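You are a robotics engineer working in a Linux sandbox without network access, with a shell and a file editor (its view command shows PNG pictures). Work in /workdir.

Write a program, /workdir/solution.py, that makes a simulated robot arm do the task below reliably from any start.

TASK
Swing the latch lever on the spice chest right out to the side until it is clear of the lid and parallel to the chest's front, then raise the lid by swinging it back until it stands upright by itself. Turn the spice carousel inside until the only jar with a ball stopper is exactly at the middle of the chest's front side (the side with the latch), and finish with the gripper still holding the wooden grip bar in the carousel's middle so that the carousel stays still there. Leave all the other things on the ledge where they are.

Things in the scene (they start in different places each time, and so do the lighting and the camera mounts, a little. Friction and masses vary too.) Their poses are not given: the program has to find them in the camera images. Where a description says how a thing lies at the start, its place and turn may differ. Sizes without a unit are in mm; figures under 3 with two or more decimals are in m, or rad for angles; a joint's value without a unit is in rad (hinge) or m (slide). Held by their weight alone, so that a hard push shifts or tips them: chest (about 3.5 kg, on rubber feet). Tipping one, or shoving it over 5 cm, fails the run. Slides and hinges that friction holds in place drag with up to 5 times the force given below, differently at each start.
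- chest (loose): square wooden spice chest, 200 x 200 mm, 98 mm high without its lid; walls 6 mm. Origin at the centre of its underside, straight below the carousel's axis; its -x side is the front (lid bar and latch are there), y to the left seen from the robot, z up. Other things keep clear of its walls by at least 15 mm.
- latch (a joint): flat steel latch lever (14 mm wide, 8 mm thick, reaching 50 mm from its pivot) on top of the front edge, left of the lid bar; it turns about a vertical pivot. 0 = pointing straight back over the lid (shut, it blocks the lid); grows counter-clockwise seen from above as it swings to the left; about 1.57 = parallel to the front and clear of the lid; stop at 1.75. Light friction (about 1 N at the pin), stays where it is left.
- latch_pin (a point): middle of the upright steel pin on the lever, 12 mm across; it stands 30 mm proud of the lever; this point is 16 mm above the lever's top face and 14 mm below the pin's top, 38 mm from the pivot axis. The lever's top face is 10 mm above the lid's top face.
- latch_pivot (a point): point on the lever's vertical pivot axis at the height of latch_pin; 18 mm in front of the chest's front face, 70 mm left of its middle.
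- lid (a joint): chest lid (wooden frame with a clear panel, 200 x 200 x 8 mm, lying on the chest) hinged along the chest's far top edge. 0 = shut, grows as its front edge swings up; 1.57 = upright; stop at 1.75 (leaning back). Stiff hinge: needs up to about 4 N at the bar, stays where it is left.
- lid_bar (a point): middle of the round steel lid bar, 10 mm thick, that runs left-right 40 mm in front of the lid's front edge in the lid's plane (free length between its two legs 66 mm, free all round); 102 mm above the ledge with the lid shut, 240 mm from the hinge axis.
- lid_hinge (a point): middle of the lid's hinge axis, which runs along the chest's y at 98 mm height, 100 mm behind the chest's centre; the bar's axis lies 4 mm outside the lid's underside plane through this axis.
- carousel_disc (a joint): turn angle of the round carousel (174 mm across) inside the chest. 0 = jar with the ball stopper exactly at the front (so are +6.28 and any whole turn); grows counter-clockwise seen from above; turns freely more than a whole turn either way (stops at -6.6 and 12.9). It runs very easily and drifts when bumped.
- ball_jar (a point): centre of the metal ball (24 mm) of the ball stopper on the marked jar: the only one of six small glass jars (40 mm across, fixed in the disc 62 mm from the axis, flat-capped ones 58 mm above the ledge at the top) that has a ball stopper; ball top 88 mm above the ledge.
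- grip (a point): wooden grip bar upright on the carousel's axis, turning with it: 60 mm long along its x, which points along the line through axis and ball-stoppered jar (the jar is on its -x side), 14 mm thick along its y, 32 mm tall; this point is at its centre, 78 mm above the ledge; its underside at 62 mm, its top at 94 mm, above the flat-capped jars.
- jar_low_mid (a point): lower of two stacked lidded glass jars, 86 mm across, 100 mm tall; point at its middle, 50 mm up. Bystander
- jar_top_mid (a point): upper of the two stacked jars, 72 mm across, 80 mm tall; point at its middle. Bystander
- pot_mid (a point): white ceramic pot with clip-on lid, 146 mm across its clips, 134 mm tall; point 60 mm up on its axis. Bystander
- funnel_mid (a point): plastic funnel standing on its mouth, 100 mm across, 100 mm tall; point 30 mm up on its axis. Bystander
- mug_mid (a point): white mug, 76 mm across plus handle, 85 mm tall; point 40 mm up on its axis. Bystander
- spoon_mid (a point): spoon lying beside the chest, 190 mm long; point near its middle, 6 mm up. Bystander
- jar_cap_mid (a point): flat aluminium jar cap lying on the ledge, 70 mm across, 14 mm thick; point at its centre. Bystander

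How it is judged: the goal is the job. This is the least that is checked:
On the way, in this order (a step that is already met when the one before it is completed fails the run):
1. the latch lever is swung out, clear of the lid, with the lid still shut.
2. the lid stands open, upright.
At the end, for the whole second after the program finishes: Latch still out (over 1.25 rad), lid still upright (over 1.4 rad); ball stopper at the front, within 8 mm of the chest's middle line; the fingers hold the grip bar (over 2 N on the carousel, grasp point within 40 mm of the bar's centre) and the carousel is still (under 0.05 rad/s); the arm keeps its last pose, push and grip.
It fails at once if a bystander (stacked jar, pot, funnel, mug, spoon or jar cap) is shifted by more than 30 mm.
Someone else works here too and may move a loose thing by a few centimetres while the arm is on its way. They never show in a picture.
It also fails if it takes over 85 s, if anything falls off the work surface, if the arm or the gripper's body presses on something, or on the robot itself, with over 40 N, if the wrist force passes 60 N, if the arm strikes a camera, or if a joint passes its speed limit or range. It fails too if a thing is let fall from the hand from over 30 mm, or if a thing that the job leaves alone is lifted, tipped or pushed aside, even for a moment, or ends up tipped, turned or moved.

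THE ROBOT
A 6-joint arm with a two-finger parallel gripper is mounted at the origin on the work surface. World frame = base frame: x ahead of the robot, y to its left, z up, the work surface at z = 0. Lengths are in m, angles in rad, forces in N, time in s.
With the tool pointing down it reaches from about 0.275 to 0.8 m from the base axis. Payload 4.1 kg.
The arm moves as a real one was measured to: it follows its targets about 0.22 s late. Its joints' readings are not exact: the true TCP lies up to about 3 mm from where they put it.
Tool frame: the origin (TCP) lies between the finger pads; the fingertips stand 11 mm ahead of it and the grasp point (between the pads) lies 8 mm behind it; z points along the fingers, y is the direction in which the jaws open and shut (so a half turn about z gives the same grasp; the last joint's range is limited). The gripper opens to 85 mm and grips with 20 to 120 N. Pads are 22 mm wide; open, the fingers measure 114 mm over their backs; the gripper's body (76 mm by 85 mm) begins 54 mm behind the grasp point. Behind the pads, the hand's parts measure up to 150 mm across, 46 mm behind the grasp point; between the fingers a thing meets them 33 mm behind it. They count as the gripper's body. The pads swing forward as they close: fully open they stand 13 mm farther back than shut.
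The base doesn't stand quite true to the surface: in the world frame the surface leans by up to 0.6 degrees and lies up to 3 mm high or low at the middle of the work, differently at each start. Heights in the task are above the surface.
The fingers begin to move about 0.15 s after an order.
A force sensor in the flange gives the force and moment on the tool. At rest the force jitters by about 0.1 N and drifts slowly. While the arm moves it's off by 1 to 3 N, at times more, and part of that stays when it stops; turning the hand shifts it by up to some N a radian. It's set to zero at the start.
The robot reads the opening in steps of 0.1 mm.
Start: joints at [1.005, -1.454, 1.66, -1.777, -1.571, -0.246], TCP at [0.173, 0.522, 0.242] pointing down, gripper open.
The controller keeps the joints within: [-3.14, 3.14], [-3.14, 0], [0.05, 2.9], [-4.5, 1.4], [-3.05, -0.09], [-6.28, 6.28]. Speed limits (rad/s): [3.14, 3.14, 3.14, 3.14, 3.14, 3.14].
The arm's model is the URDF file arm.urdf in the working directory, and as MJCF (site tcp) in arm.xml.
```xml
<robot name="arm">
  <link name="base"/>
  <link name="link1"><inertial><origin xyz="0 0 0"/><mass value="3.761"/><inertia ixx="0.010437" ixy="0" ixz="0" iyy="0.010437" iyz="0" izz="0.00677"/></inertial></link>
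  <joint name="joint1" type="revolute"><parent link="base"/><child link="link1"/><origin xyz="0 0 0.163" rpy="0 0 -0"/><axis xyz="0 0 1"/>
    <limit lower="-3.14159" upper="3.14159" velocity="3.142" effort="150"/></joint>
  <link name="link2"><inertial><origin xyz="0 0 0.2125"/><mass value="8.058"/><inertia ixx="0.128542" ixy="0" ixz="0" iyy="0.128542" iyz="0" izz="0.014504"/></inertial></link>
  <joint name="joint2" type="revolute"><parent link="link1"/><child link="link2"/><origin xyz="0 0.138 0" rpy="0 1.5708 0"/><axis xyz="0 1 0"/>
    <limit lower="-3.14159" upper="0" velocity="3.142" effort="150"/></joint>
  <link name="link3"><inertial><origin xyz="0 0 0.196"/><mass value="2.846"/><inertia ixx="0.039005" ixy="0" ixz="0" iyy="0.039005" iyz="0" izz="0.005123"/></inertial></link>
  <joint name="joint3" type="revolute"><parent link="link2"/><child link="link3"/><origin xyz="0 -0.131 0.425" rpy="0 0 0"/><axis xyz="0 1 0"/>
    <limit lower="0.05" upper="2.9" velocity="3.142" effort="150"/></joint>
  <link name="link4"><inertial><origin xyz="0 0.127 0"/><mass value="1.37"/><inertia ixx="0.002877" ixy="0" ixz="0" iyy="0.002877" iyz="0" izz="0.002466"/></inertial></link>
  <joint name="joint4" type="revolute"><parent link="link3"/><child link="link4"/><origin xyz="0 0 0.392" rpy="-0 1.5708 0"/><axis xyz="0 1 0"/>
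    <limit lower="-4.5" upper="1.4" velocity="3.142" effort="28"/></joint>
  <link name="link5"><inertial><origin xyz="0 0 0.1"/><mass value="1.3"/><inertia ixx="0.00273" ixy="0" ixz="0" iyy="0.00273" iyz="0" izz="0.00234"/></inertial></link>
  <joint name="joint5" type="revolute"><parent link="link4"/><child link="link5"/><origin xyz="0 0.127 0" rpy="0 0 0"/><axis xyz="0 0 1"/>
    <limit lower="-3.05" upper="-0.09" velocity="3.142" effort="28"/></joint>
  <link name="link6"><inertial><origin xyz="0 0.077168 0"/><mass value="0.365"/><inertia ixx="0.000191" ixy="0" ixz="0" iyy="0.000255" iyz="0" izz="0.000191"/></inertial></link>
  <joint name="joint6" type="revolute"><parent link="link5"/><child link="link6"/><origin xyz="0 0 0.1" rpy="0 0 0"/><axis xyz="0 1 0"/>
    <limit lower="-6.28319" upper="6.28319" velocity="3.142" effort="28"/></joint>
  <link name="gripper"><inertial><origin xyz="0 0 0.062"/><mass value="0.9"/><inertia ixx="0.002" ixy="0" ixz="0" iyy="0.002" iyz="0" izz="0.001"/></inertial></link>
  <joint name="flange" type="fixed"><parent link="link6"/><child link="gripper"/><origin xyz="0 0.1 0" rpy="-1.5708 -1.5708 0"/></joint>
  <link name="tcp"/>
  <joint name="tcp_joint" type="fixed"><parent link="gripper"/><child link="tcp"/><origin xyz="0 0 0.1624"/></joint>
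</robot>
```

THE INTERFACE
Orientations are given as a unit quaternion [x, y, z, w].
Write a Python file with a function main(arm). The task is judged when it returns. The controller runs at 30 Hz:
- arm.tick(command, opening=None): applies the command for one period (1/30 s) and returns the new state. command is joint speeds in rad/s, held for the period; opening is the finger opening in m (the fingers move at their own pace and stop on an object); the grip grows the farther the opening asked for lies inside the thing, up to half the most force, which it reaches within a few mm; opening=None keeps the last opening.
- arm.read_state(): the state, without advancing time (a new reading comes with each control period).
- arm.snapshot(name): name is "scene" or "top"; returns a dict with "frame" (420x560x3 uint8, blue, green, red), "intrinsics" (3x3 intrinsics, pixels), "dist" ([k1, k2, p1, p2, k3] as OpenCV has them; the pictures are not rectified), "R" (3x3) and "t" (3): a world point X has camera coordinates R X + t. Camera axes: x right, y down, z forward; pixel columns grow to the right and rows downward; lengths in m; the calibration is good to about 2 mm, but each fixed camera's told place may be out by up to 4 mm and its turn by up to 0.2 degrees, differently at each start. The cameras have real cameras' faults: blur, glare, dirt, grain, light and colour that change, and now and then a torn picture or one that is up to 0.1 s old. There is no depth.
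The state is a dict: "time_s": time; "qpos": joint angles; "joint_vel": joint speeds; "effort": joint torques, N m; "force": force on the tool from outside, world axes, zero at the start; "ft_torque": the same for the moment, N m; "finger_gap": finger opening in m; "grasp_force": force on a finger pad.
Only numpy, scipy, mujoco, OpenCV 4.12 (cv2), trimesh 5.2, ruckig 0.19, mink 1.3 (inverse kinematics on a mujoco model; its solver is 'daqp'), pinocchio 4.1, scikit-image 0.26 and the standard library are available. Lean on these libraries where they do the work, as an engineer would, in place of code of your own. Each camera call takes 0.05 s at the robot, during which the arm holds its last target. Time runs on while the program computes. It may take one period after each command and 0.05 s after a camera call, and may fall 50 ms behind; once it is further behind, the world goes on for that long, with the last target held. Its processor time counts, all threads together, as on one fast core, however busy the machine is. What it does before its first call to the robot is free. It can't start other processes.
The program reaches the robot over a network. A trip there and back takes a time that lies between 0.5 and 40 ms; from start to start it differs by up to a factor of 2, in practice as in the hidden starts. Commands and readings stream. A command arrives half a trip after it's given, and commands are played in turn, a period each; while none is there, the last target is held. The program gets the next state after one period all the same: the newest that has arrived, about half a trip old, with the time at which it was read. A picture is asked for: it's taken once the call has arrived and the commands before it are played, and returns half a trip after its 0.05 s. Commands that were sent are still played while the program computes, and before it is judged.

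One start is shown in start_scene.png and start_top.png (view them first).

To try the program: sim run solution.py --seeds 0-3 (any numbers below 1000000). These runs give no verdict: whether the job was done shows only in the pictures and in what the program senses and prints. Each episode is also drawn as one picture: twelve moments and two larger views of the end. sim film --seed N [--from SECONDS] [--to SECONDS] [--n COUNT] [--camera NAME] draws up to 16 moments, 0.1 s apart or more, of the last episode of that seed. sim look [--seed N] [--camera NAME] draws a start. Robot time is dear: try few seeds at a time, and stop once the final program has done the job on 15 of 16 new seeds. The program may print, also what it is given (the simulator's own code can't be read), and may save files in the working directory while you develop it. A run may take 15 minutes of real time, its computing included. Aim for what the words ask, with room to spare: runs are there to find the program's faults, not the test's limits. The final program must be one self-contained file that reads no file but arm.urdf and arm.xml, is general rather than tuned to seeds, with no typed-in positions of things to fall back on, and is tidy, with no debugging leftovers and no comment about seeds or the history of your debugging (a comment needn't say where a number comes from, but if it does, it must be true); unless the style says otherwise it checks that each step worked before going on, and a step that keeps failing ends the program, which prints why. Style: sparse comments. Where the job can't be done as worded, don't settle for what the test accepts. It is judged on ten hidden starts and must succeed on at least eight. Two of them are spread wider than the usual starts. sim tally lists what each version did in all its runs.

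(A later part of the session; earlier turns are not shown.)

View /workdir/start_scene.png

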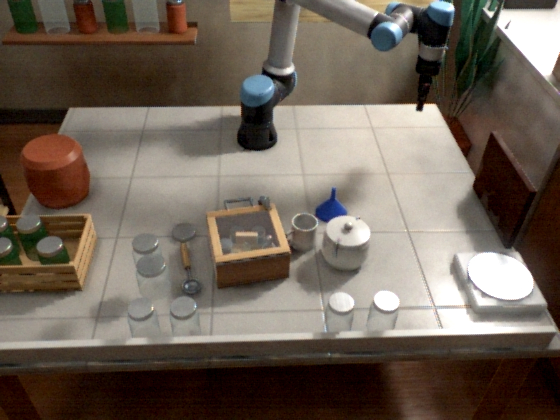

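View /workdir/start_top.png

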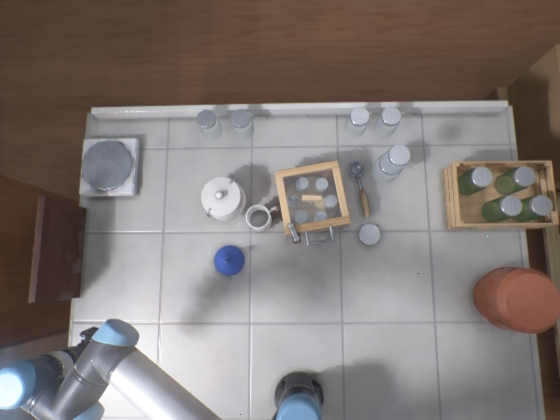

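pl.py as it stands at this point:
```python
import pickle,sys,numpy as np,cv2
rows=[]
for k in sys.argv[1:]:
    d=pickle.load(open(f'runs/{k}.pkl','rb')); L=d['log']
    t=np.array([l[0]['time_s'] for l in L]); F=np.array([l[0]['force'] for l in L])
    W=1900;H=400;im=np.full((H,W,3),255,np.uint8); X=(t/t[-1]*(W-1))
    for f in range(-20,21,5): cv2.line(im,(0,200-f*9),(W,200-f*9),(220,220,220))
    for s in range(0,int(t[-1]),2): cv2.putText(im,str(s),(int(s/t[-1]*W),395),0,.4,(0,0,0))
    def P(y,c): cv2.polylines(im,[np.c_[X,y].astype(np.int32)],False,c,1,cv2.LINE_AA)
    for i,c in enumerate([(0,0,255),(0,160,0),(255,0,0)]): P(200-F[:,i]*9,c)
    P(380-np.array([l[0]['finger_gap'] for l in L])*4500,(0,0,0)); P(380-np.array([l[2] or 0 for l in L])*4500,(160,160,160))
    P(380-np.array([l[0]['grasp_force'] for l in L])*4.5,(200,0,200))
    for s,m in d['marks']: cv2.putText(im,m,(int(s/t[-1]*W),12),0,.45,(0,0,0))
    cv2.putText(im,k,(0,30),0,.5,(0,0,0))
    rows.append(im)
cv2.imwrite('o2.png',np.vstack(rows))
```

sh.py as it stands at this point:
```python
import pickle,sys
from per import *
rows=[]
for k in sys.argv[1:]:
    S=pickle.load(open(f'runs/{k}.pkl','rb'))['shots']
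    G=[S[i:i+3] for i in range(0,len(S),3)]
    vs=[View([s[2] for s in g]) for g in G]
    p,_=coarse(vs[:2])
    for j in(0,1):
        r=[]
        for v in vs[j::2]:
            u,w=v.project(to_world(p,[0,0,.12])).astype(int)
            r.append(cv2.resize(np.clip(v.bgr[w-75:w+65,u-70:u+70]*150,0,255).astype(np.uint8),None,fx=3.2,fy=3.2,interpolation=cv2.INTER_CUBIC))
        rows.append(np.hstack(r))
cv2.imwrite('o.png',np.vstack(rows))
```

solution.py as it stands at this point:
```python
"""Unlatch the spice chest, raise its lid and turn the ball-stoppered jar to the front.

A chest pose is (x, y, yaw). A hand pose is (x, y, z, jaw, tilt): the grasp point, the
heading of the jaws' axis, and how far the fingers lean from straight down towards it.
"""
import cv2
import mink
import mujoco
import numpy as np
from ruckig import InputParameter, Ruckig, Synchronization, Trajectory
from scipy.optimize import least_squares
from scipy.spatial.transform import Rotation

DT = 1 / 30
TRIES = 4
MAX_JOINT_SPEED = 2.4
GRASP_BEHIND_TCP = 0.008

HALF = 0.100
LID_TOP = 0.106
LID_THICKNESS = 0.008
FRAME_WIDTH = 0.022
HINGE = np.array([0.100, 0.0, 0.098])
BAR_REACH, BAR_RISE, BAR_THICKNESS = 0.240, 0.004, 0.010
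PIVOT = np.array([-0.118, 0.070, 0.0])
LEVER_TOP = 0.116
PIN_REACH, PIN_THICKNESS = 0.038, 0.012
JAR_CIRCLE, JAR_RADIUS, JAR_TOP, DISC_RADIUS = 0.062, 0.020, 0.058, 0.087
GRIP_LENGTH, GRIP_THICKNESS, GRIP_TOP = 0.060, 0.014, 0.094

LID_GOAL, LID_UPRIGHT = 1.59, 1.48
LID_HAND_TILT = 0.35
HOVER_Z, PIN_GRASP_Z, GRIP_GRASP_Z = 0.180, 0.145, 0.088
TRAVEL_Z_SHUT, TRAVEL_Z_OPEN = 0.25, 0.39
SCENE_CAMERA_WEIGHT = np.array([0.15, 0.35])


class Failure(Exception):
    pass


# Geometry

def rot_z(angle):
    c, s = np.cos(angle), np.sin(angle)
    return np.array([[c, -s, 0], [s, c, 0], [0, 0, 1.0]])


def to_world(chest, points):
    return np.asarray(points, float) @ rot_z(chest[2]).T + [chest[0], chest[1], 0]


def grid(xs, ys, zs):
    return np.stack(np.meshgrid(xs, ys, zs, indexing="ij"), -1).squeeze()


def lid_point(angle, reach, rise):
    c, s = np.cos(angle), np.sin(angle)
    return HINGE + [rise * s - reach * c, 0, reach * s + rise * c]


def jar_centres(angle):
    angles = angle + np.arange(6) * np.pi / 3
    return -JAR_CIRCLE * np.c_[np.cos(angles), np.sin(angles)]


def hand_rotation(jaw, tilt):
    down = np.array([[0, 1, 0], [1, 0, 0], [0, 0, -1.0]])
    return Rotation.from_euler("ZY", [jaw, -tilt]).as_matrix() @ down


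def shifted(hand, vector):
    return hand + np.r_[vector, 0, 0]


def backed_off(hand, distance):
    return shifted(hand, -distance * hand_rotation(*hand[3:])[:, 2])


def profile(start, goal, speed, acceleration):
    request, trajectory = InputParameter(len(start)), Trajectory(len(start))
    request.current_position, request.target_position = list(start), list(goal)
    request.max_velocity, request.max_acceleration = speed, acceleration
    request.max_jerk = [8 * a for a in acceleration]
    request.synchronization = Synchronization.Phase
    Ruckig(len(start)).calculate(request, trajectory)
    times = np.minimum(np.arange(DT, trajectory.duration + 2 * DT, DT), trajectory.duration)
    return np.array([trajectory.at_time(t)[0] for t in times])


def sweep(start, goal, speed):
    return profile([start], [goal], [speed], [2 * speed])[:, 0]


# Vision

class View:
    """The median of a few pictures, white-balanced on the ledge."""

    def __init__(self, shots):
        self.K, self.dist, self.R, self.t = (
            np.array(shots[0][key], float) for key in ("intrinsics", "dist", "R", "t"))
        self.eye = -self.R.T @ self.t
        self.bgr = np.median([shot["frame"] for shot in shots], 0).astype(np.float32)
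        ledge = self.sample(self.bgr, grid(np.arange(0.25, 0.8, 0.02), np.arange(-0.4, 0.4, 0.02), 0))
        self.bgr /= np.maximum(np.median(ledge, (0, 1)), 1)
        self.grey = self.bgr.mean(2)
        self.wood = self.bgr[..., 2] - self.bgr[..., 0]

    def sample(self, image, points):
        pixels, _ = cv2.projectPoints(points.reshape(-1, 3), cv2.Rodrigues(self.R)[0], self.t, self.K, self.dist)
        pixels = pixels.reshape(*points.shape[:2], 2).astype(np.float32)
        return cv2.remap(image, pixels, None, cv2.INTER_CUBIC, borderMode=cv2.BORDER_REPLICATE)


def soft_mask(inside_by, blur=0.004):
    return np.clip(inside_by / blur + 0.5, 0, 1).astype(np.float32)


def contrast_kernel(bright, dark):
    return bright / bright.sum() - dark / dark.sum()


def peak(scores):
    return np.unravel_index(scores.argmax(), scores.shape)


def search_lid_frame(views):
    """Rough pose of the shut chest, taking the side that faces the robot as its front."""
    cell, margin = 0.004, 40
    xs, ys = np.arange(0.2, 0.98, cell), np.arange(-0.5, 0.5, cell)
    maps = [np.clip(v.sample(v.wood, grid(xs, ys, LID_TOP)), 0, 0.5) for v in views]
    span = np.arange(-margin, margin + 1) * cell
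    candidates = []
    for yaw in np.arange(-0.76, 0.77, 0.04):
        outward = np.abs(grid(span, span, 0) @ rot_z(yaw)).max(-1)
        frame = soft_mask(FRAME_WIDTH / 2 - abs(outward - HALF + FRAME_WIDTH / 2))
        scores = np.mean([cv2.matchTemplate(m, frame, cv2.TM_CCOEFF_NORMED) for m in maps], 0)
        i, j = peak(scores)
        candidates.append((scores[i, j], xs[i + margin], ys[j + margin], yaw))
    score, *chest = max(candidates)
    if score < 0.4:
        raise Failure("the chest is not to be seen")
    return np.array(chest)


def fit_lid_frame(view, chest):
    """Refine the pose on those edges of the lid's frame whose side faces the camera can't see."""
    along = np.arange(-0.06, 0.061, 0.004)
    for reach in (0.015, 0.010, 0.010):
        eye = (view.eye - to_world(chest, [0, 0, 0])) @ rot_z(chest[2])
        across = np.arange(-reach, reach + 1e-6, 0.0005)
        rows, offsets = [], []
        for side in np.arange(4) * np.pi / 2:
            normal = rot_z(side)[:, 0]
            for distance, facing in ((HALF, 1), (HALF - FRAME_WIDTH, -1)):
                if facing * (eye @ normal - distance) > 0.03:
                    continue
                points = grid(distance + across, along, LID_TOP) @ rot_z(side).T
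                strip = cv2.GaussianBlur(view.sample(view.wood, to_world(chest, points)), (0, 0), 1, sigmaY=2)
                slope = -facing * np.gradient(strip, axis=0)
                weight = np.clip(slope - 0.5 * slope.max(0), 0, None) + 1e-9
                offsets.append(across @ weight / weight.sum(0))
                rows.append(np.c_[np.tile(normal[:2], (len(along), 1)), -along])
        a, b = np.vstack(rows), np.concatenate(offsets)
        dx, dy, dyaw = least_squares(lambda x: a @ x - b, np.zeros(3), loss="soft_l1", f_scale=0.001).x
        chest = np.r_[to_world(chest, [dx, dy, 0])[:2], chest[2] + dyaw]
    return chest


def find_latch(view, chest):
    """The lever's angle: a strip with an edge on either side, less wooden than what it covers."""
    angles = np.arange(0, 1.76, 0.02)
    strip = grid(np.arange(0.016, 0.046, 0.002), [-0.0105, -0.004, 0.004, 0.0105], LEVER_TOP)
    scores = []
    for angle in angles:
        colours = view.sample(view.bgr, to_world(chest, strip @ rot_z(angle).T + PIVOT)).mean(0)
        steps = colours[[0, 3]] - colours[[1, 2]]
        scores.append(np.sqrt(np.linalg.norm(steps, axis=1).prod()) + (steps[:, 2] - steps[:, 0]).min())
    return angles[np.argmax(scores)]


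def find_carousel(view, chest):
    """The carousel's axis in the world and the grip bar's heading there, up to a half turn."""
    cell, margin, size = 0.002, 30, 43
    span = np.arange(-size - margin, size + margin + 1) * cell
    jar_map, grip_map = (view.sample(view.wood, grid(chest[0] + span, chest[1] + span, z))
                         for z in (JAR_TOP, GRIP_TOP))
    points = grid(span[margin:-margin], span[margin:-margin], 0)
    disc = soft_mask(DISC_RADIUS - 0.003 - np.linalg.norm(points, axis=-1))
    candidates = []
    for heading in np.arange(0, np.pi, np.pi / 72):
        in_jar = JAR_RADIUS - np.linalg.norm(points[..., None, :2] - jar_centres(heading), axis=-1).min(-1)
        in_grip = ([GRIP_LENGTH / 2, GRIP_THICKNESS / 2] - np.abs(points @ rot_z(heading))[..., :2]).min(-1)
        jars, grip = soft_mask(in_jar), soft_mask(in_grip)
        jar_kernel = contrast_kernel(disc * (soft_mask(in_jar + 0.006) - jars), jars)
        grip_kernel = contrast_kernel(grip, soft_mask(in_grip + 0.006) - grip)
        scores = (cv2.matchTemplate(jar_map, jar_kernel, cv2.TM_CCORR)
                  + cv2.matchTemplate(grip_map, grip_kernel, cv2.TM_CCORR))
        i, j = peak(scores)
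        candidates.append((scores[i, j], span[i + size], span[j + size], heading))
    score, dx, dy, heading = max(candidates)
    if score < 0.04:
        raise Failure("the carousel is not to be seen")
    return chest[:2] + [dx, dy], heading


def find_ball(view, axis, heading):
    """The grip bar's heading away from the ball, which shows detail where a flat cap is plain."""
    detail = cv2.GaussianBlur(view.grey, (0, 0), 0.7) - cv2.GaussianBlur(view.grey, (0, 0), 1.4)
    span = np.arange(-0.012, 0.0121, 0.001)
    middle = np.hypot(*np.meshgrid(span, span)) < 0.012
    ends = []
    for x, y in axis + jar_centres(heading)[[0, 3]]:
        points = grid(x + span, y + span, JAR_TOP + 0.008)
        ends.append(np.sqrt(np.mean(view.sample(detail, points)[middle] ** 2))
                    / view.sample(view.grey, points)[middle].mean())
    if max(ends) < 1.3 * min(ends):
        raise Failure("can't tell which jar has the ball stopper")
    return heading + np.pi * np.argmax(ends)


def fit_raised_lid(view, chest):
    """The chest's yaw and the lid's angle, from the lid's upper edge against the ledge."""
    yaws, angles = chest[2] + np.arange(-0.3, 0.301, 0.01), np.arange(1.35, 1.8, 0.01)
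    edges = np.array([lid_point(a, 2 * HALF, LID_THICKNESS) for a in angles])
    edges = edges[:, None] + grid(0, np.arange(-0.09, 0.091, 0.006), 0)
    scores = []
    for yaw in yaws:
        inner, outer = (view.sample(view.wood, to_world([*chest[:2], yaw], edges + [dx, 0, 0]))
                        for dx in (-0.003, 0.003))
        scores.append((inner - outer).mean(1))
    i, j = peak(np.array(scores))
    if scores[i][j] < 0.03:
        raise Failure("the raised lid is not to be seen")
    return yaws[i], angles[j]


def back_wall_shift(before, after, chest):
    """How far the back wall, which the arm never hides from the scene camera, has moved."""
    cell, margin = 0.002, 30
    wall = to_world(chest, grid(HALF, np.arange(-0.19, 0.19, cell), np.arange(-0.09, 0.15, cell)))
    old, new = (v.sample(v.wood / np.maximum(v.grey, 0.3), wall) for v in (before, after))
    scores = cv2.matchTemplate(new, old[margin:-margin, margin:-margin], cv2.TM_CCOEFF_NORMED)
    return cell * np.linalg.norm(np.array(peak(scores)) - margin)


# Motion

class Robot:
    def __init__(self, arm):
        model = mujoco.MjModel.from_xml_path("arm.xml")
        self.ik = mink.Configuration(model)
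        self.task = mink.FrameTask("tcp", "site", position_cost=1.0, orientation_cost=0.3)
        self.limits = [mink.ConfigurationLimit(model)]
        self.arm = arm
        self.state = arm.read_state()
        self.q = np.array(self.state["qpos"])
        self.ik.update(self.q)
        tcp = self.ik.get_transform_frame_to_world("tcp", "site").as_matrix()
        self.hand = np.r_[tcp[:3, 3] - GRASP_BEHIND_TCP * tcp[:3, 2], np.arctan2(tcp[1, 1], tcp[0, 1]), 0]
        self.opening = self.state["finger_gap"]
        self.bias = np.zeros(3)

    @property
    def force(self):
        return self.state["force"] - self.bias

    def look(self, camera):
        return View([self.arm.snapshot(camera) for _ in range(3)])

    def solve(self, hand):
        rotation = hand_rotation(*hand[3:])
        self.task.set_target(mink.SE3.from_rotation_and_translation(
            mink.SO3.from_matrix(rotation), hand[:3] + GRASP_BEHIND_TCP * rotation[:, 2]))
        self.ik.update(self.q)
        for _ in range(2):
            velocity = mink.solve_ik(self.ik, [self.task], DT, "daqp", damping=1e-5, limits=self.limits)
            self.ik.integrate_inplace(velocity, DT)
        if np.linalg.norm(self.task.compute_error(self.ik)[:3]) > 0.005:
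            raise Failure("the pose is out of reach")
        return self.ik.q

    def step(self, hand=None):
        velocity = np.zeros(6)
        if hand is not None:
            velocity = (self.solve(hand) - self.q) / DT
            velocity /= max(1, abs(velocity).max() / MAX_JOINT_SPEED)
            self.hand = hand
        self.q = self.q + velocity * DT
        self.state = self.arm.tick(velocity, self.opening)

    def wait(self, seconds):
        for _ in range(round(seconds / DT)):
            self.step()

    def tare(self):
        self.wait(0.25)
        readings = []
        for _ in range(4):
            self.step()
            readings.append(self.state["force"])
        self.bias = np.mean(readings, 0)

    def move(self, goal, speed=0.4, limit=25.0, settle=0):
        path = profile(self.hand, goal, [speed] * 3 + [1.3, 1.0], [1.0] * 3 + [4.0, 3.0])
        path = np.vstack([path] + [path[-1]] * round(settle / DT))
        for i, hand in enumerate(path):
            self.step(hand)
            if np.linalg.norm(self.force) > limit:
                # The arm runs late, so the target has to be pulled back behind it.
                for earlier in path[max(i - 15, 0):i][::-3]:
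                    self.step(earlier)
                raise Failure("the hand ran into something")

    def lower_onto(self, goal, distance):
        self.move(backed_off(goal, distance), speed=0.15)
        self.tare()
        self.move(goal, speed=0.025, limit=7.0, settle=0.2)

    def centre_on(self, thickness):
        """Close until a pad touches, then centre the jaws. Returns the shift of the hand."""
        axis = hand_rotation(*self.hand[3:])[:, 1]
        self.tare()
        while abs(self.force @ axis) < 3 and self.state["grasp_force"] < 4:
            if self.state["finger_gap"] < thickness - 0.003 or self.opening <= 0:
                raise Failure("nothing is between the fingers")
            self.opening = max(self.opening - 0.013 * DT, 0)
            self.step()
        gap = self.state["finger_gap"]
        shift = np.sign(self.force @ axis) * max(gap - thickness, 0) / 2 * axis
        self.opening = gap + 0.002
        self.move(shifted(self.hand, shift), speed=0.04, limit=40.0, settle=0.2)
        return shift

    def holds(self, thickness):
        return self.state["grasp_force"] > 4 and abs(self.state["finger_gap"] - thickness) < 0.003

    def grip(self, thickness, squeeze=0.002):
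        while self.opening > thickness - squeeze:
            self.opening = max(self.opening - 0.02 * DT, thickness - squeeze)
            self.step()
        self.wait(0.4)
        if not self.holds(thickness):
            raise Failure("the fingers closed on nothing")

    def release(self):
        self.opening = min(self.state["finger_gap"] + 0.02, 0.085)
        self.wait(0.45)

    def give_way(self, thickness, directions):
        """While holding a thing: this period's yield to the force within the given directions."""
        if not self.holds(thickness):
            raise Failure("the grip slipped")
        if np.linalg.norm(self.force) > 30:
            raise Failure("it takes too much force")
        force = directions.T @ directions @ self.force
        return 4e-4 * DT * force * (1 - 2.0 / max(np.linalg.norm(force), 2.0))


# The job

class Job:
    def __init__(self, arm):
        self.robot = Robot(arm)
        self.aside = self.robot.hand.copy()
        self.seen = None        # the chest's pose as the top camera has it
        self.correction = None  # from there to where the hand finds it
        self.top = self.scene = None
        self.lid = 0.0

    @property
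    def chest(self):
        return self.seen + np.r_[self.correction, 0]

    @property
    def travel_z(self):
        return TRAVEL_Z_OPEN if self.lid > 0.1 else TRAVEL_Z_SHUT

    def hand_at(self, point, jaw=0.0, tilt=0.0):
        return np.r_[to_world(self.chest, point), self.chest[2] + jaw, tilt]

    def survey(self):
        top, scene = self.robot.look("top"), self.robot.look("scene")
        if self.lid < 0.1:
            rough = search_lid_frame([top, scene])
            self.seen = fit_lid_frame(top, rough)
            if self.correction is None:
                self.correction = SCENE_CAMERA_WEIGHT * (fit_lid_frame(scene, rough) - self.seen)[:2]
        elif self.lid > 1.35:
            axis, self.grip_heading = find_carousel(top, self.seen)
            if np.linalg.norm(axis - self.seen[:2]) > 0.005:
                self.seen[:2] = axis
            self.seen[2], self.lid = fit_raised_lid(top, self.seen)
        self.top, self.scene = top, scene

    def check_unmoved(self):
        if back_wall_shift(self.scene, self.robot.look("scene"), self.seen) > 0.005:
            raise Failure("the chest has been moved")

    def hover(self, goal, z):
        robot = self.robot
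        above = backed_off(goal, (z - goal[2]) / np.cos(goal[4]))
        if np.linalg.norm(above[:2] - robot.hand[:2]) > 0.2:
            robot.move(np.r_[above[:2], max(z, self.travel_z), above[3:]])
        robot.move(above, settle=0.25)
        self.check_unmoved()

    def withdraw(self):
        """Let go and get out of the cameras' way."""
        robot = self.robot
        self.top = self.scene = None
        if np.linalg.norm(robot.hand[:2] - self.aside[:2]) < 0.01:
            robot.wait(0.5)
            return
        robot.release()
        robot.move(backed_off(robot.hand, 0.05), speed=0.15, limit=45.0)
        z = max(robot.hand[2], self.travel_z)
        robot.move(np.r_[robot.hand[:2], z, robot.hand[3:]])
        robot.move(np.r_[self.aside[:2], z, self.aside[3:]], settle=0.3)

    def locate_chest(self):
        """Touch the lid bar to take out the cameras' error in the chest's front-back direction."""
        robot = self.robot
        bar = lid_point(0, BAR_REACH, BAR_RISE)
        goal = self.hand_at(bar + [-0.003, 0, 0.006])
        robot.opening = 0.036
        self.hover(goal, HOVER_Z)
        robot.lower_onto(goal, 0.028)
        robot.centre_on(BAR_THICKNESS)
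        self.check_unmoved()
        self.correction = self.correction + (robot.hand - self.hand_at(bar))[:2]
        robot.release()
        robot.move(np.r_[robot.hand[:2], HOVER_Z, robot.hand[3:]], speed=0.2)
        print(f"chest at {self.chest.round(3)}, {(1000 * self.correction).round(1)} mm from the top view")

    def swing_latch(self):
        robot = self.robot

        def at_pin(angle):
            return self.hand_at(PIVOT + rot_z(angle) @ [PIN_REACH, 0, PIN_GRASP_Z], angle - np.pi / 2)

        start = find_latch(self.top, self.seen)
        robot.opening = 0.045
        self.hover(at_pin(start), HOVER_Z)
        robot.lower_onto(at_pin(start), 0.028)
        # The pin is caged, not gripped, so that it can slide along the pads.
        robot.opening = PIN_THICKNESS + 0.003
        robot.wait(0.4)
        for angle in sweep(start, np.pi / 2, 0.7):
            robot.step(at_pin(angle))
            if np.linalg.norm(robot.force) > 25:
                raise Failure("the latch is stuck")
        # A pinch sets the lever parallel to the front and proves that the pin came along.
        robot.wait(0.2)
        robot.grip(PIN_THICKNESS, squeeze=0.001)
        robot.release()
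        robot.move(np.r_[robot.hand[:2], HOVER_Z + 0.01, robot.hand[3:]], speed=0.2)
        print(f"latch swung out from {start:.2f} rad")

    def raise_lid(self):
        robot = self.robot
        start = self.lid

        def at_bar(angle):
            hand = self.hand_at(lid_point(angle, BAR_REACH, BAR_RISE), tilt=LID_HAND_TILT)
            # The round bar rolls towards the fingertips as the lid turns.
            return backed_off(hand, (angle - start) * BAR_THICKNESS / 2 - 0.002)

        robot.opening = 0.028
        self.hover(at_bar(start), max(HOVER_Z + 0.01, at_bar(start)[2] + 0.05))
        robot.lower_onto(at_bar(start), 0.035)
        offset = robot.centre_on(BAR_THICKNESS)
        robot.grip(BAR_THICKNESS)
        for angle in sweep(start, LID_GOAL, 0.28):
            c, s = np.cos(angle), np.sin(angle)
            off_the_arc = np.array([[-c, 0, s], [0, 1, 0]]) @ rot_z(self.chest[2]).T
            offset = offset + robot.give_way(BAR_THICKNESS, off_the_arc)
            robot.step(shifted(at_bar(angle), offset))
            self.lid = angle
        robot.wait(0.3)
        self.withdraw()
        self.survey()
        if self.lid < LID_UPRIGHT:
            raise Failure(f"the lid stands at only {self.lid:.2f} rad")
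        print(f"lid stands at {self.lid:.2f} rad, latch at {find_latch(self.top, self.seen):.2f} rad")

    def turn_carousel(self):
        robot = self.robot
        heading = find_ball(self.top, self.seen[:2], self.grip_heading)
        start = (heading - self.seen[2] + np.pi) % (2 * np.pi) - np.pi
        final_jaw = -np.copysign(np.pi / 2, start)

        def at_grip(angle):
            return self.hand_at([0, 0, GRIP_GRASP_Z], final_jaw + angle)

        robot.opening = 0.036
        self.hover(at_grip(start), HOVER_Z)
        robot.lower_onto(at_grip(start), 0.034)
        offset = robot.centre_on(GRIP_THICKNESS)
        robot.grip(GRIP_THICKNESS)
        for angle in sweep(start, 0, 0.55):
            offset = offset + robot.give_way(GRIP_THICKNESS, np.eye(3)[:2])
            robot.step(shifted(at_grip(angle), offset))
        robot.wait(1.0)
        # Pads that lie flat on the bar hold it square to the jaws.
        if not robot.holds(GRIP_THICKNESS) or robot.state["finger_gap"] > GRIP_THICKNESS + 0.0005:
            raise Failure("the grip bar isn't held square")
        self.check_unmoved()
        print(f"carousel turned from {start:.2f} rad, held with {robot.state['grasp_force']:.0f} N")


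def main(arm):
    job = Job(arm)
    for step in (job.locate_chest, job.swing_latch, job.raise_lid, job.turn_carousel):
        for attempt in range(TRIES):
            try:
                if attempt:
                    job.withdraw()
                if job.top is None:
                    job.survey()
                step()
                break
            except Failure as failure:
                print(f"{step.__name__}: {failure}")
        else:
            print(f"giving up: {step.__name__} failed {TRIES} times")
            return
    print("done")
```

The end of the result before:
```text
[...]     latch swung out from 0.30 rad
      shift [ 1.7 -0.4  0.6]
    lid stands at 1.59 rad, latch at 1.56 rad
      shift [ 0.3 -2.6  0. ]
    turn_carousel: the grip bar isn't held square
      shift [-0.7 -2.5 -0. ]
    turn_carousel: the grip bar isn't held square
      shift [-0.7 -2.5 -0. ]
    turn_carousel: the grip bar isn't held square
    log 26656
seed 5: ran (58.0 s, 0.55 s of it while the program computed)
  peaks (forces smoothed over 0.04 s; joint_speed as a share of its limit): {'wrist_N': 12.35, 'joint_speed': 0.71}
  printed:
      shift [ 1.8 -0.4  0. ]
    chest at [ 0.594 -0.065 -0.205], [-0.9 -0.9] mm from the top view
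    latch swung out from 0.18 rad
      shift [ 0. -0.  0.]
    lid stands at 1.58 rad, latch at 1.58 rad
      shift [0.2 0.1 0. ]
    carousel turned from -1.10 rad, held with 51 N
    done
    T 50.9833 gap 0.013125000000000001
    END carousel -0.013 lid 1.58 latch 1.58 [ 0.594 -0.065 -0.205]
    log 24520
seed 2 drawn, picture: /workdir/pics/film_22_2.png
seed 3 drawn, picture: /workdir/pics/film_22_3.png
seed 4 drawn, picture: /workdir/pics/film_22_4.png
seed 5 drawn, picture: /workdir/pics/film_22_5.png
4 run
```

```bash
cd /workdir; python3 pl.py 4712 29594 26656 24520
cat > sh.py <<'E'
import pickle,sys
from solution import *
ims=[]
for k in sys.argv[1:]:
    D=pickle.load(open(f'runs/{k}.pkl','rb'));S=[s for s in D['shots'] if s[1]=='top']
    vs=[View([s[2] for s in S[i:i+3]]) for i in range(0,len(S),3)]
    p=fit_lid_frame(vs[0],search_lid_frame(vs[:1]));r=np.arange(.17,-.17,-.0008)
    for v in (vs[1],vs[-1]):
        im=np.clip(v.sample(v.bgr,to_world(p,grid(r,r,.11)))*170,0,255).astype(np.uint8)
        cv2.line(im,(212,0),(212,425),(0,0,255)); y=int((.17+.118)/.0008);cv2.line(im,(0,y),(40,y),(0,0,255));cv2.line(im,(150,y),(190,y),(0,0,255));cv2.putText(im,k,(5,20),0,.6,(0,0,255));ims.append(im)
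while len(ims)%4: ims.append(ims[0]*0)
cv2.imwrite('o.png',np.vstack([np.hstack(ims[i:i+4]) for i in range(0,len(ims),4)]))
E
python3 sh.py 4712 29594 26656 24520
```

View /workdir/o2.png

View /workdir/o.png

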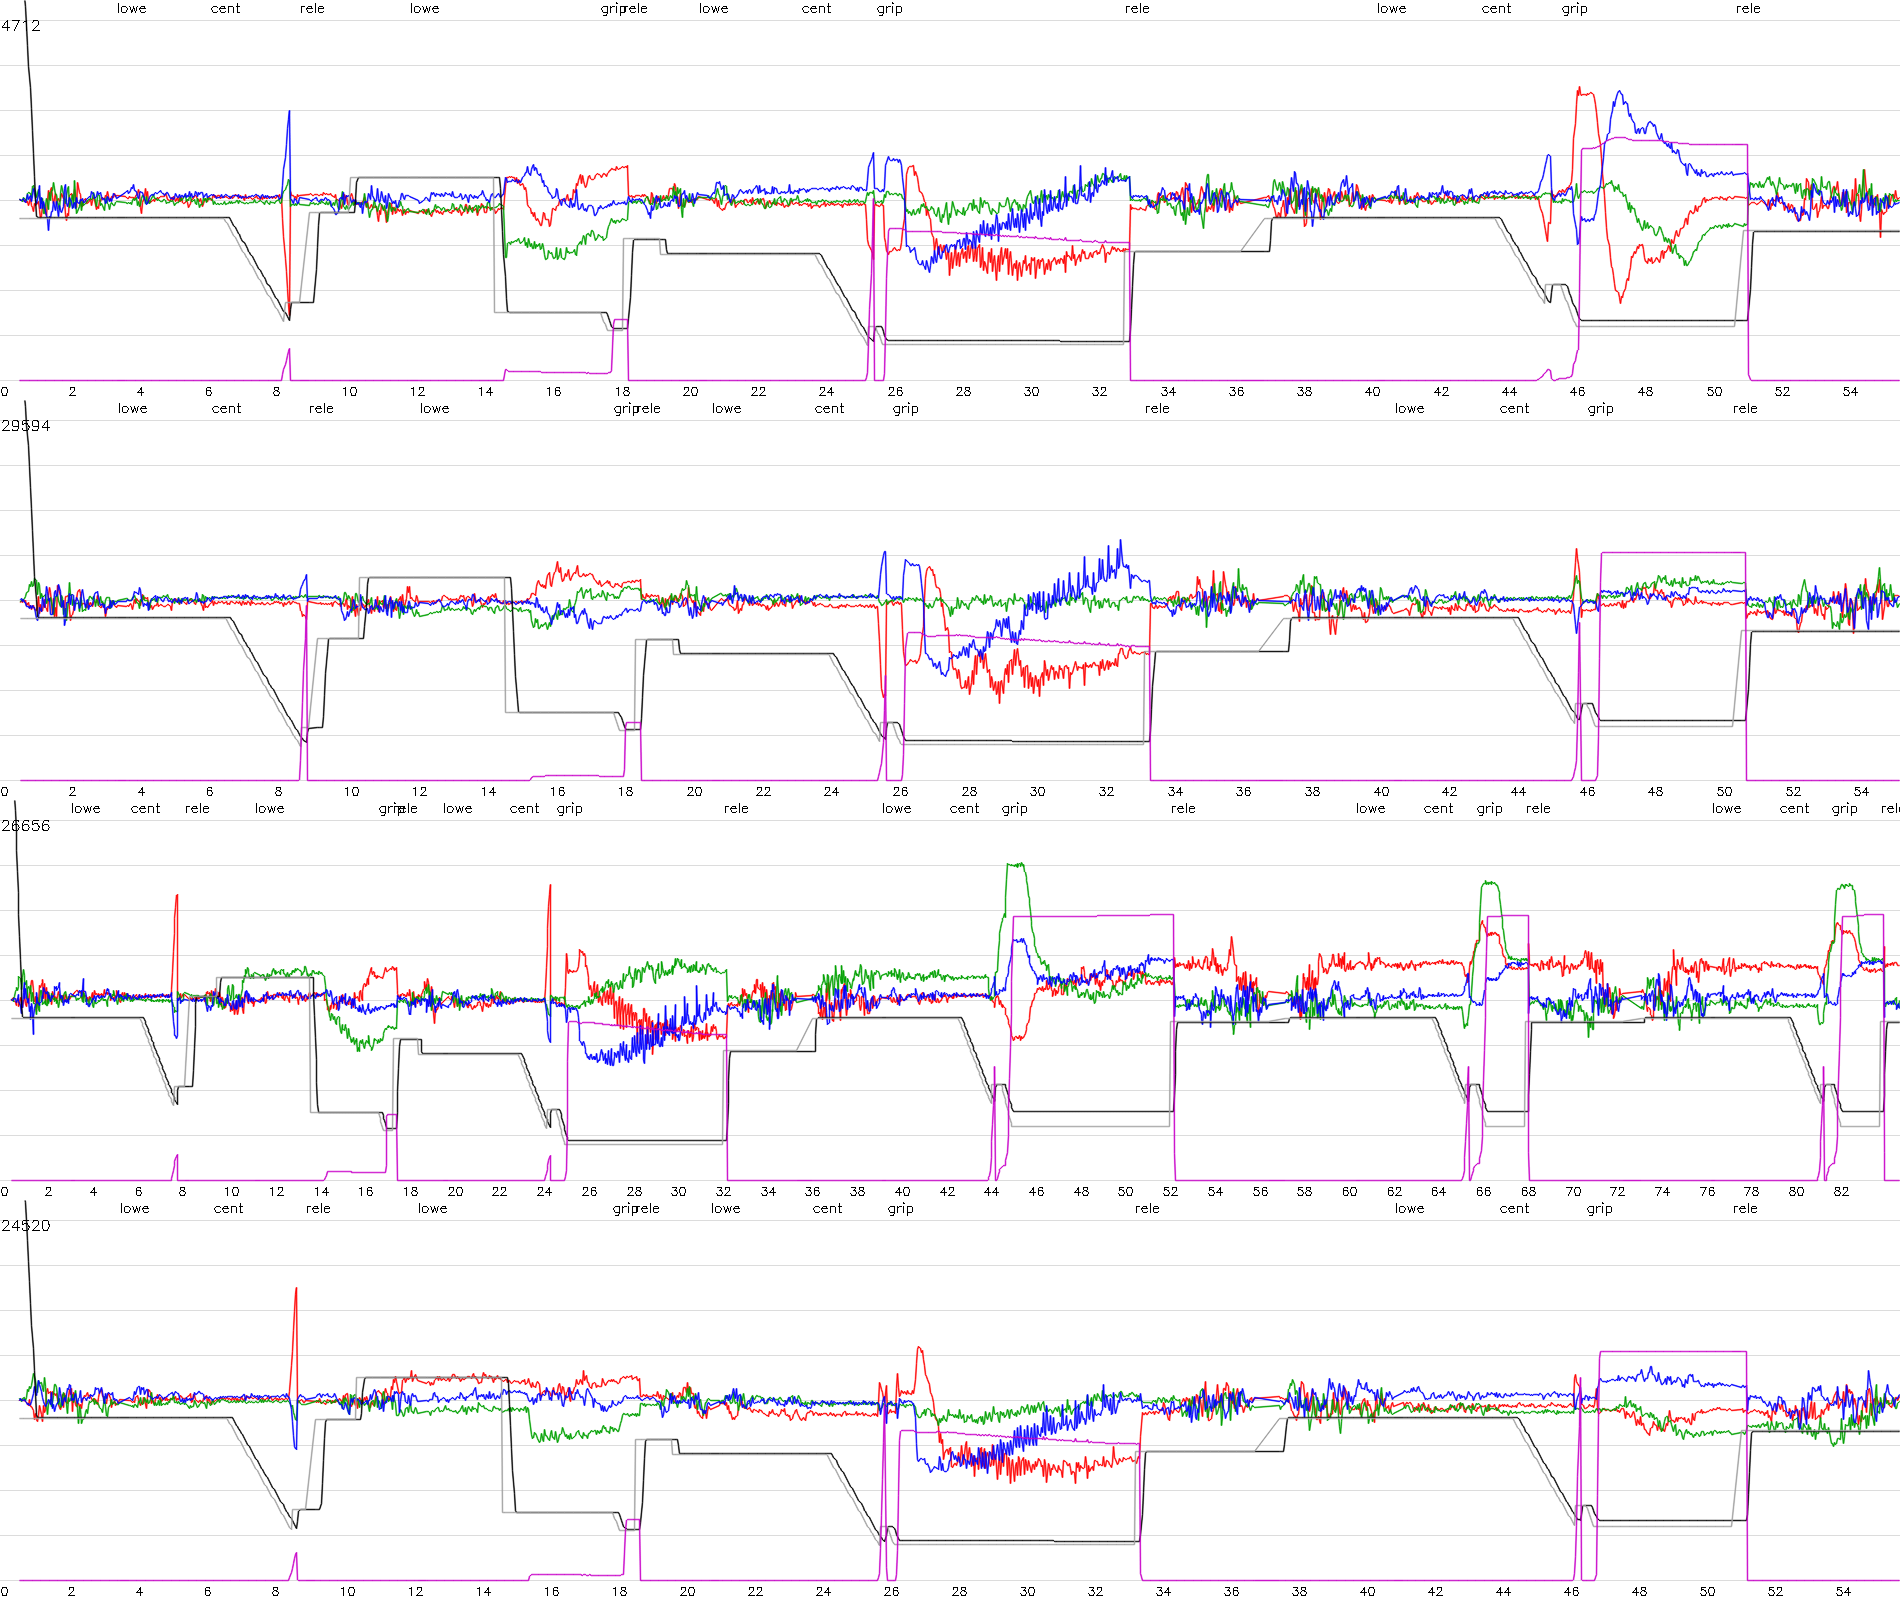

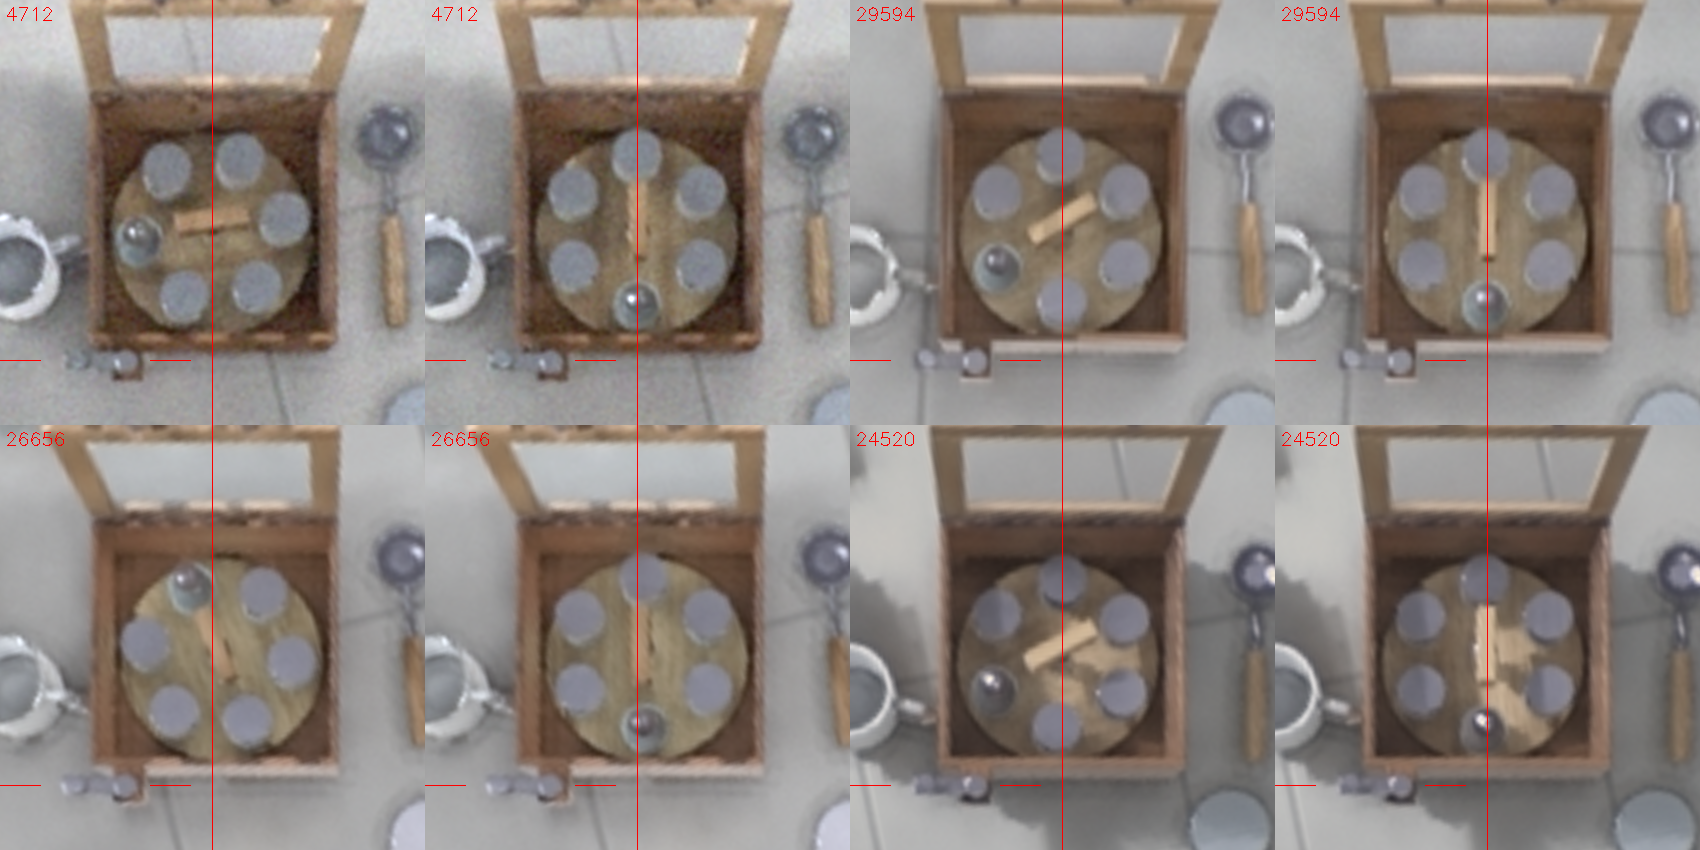

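```bash
cd /workdir; cat > t4.py <<'E'
from solution import *
import pickle,glob
items=[]
for g in sorted(glob.glob('data/g*.pkl')):
    d=pickle.load(open(g,'rb')); vs=[View(d[n][:3]) for n in('top','scene')]
    items.append((vs[0],fit_lid_frame(vs[0],search_lid_frame(vs))))
for g in glob.glob('runs/*.pkl'):
    S=[s for s in pickle.load(open(g,'rb'))['shots'] if s[1]=='top']
    vs=[View([s[2] for s in S[i:i+3]]) for i in range(0,len(S),3)]
    p=fit_lid_frame(vs[0],search_lid_frame(vs[:1])); items+=[(v,p) for v in vs[-2:]]
def f(view,chest,r0,r1,o,i,w,mode):
    angles = np.arange(0, 1.76, 0.02)
    strip = grid(np.arange(r0,r1, 0.002), [-o, -i, i, o], LEVER_TOP); sc=[]
    for a in angles:
        c = view.sample(view.bgr, to_world(chest, strip @ rot_z(a).T + PIVOT)).mean(0)
        st = c[[0, 3]] - c[[1, 2]]; n=np.linalg.norm(st,axis=1)
        sc.append([np.sqrt(n.prod()),n.min(),n.mean()][mode]+w*(st[:,2]-st[:,0]).min())
    return angles[np.argmax(sc)]
np.set_printoptions(linewidth=250,precision=2)
for a in[(.016,.046,.0105,.004,1,0),(.016,.05,.0105,.004,3,0),(.022,.05,.0105,.004,3,0),(.022,.05,.0105,.004,5,1),(.016,.05,.011,.003,8,0),(.022,.05,.011,.003,8,2)]:
    print(a,np.array([f(v,p,*a) for v,p in items]))
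E
python3 t4.py
```

```text
(0.016, 0.046, 0.0105, 0.004, 1, 0) [0.24 0.16 0.24 0.26 0.3  0.18 0.3  0.16 0.02 0.24 0.2  0.26 0.34 0.3  0.08 0.34 1.66 1.66 1.48 1.6  1.58 1.58 1.56 1.56 1.22 1.22 1.62 1.64]
(0.016, 0.05, 0.0105, 0.004, 3, 0) [0.22 0.14 0.22 0.24 0.32 0.18 0.34 0.16 0.02 0.22 0.18 0.26 0.32 0.28 0.08 0.32 1.66 1.66 1.6  1.6  1.58 1.6  1.56 1.54 1.22 1.22 1.62 1.64]
(0.022, 0.05, 0.0105, 0.004, 3, 0) [0.22 0.14 0.22 0.2  0.32 0.18 0.34 0.16 0.02 0.22 0.16 0.28 0.34 0.28 0.08 0.32 1.66 1.66 1.6  1.6  1.6  1.6  1.66 1.68 1.62 1.62 1.62 1.62]
(0.022, 0.05, 0.0105, 0.004, 5, 1) [0.1  0.14 0.2  0.16 0.3  0.18 0.34 0.18 0.   0.22 0.16 0.14 0.3  0.26 0.08 0.32 1.54 1.66 1.62 1.58 1.58 1.6  1.58 1.52 1.62 1.6  1.66 1.62]
(0.016, 0.05, 0.011, 0.003, 8, 0) [0.14 0.14 0.2  0.22 0.3  0.16 0.34 0.1  0.   0.2  0.14 0.24 0.3  0.2  0.06 0.24 1.52 1.66 1.62 1.6  1.6  1.6  1.54 1.52 1.62 1.6  1.64 1.56]
(0.022, 0.05, 0.011, 0.003, 8, 2) [0.12 0.12 0.2  0.22 0.3  0.14 0.36 0.12 0.   0.08 0.12 0.18 0.3  0.2  0.06 0.24 1.52 1.66 1.58 1.6  1.6  1.6  1.54 1.52 1.62 1.62 1.6  1.56]
```

```bash
cd /workdir; python3 - <<'E'
s=open('solution.py').read()
def R(a,b):
    global s
    assert s.count(a)==1,a
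    s=s.replace(a,b)
R("np.arange(0.016, 0.046, 0.002), [-0.0105, -0.004, 0.004, 0.0105]","np.arange(0.020, 0.050, 0.002), [-0.011, -0.003, 0.003, 0.011]")
R("+ (steps[:, 2] - steps[:, 0]).min())","+ 6 * (steps[:, 2] - steps[:, 0]).min())")
R("0.180, 0.145, 0.088","0.180, 0.145, 0.098")
R("TRIES = 4\n","TRIES = 4\nLAST_RETRY_AT = 66.0\n")
R("def fit_raised_lid(view, chest):","def fit_raised_lid(view, chest, yaw_range):")
R("np.arange(-0.3, 0.301, 0.01)","np.arange(-yaw_range, yaw_range + 1e-6, 0.01)")
R("""            if np.linalg.norm(axis - self.seen[:2]) > 0.005:
                self.seen[:2] = axis
            self.seen[2], self.lid = fit_raised_lid(top, self.seen)
""","""            moved = np.linalg.norm(axis - self.seen[:2]) > 0.005
            if moved:
                self.seen[:2] = axis
            self.seen[2], self.lid = fit_raised_lid(top, self.seen, 0.3 if moved else 0.05)
""")
R("self.opening = min(self.state[\"finger_gap\"] + 0.02, 0.085)","self.opening = max(self.opening, 0.03)")
R("""        robot.lower_onto(goal, 0.028)
        robot.centre_on""","""        try:
            robot.lower_onto(goal, 0.028)
        except Failure:
            self.check_unmoved()
            self.correction = self.correction + self.nudge * rot_z(self.chest[2])[:2, 0]
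            self.nudge *= -2
            raise
        robot.centre_on""")
R("""        self.top = self.scene = None
        self.lid = 0.0
""","""        self.nudge = -0.006     # where to try next if a finger lands on the lid or its bar
        self.top = self.scene = self.grip_heading = None
        self.lid = 0.0
""")
R("robot.lower_onto(at_grip(start), 0.034)","robot.lower_onto(at_grip(start), 0.024)")
R("""        robot.opening = 0.036
        self.hover(at_grip(start), HOVER_Z)""","""        robot.opening = 0.036
        self.hover(at_grip(start), HOVER_Z - 0.01)""".replace(" - 0.01",""))
s=s[:s.index("def main(arm):")]+'''    def persist(self, step):
        for attempt in range(TRIES):
            try:
                if attempt:
                    self.withdraw()
                if self.top is None:
                    self.survey()
                step()
                return True
            except Failure as failure:
                print(f"{step.__name__}: {failure}")
            if self.robot.state["time_s"] > LAST_RETRY_AT:
                print("giving up: no time is left for another try")
                return False
        print(f"giving up: {step.__name__} failed {TRIES} times")
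        return False


def main(arm):
    job = Job(arm)
    steps = job.locate_chest, job.swing_latch, job.raise_lid, job.turn_carousel
    if all(job.persist(step) for step in steps):
        print("done")
'''
open('solution.py','w').write(s)
E
cat solution.py wrap.py > dev.py; sim run dev.py --seeds 4,9,11,14 || sim run dev.py --seeds 9-11
```

```text
seed 4: ran (58.53 s, 0.67 s of it while the program computed)
  peaks (forces smoothed over 0.04 s; joint_speed as a share of its limit): {'wrist_N': 14.6, 'joint_speed': 0.75}
  printed:
      shift [ 4.3 -1.1  0. ]
    chest at [ 0.6    0.045 -0.257], [0.4 0. ] mm from the top view
    latch swung out from 0.34 rad
      shift [ 1.5 -0.4  0.6]
    lid stands at 1.59 rad, latch at 1.52 rad
      shift [ 0. -0. -0.]
    carousel turned from -2.75 rad, held with 46 N
    done
    T 51.8917 gap 0.01302
    END carousel -0.005 lid 1.59 latch 1.54 [ 0.6    0.045 -0.257]
    log 26656
seed 9: ran (58.34 s, 0.68 s of it while the program computed)
  peaks (forces smoothed over 0.04 s; joint_speed as a share of its limit): {'wrist_N': 15.83, 'joint_speed': 0.7}
  printed:
      shift [-3.5 -0.6 -0. ]
    chest at [0.617 0.017 0.161], [-7.3 -0.2] mm from the top view
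    latch swung out from 0.14 rad
      shift [-0. -0. -0.]
    lid stands at 1.58 rad, latch at 1.60 rad
      shift [-0.1 -0.  -0. ]
    carousel turned from -1.69 rad, held with 43 N
    done
    T 51.3583 gap 0.012915000000000001
    END carousel 0.013 lid 1.58 latch 1.60 [0.617 0.017 0.161]
    log 35565
seed 11: ran (56.87 s, 0.77 s of it while the program computed)
  peaks (forces smoothed over 0.04 s; joint_speed as a share of its limit): {'wrist_N': 12.91, 'joint_speed': 0.66}
  printed:
      shift [ 4.6 -0.6  0. ]
    chest at [ 0.554  0.139 -0.128], [ 2.1 -1.7] mm from the top view
    latch swung out from 0.26 rad
      shift [-0.  0. -0.]
    lid stands at 1.56 rad, latch at 1.54 rad
      shift [ 0.4 -0.2 -0. ]
    carousel turned from -1.95 rad, held with 41 N
    done
    T 50.0 gap 0.012915000000000001
    END carousel -1.836 lid 1.62 latch 1.30 [ 0.538  0.083 -0.128]
    log 40852
seed 14: ran (59.41 s, 0.59 s of it while the program computed)
  peaks (forces smoothed over 0.04 s; joint_speed as a share of its limit): {'wrist_N': 13.39, 'joint_speed': 0.75}
  printed:
      shift [0.9 0.2 0. ]
    chest at [ 0.579 -0.142  0.218], [-1.9 -0.5] mm from the top view
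    latch swung out from 0.30 rad
      shift [0.3 0.1 0.1]
    lid stands at 1.58 rad, latch at 1.64 rad
      shift [ 1.3 -0.1 -0. ]
    carousel turned from -1.88 rad, held with 44 N
    done
    T 52.3667 gap 0.012915000000000001
    END carousel 0.000 lid 1.58 latch 1.64 [ 0.579 -0.142  0.218]
    log 4376
seed 4 drawn, picture: /workdir/pics/film_26_4.png
seed 9 drawn, picture: /workdir/pics/film_26_9.png
seed 11 drawn, picture: /workdir/pics/film_26_11.png
seed 14 drawn, picture: /workdir/pics/film_26_14.png
4 run
```

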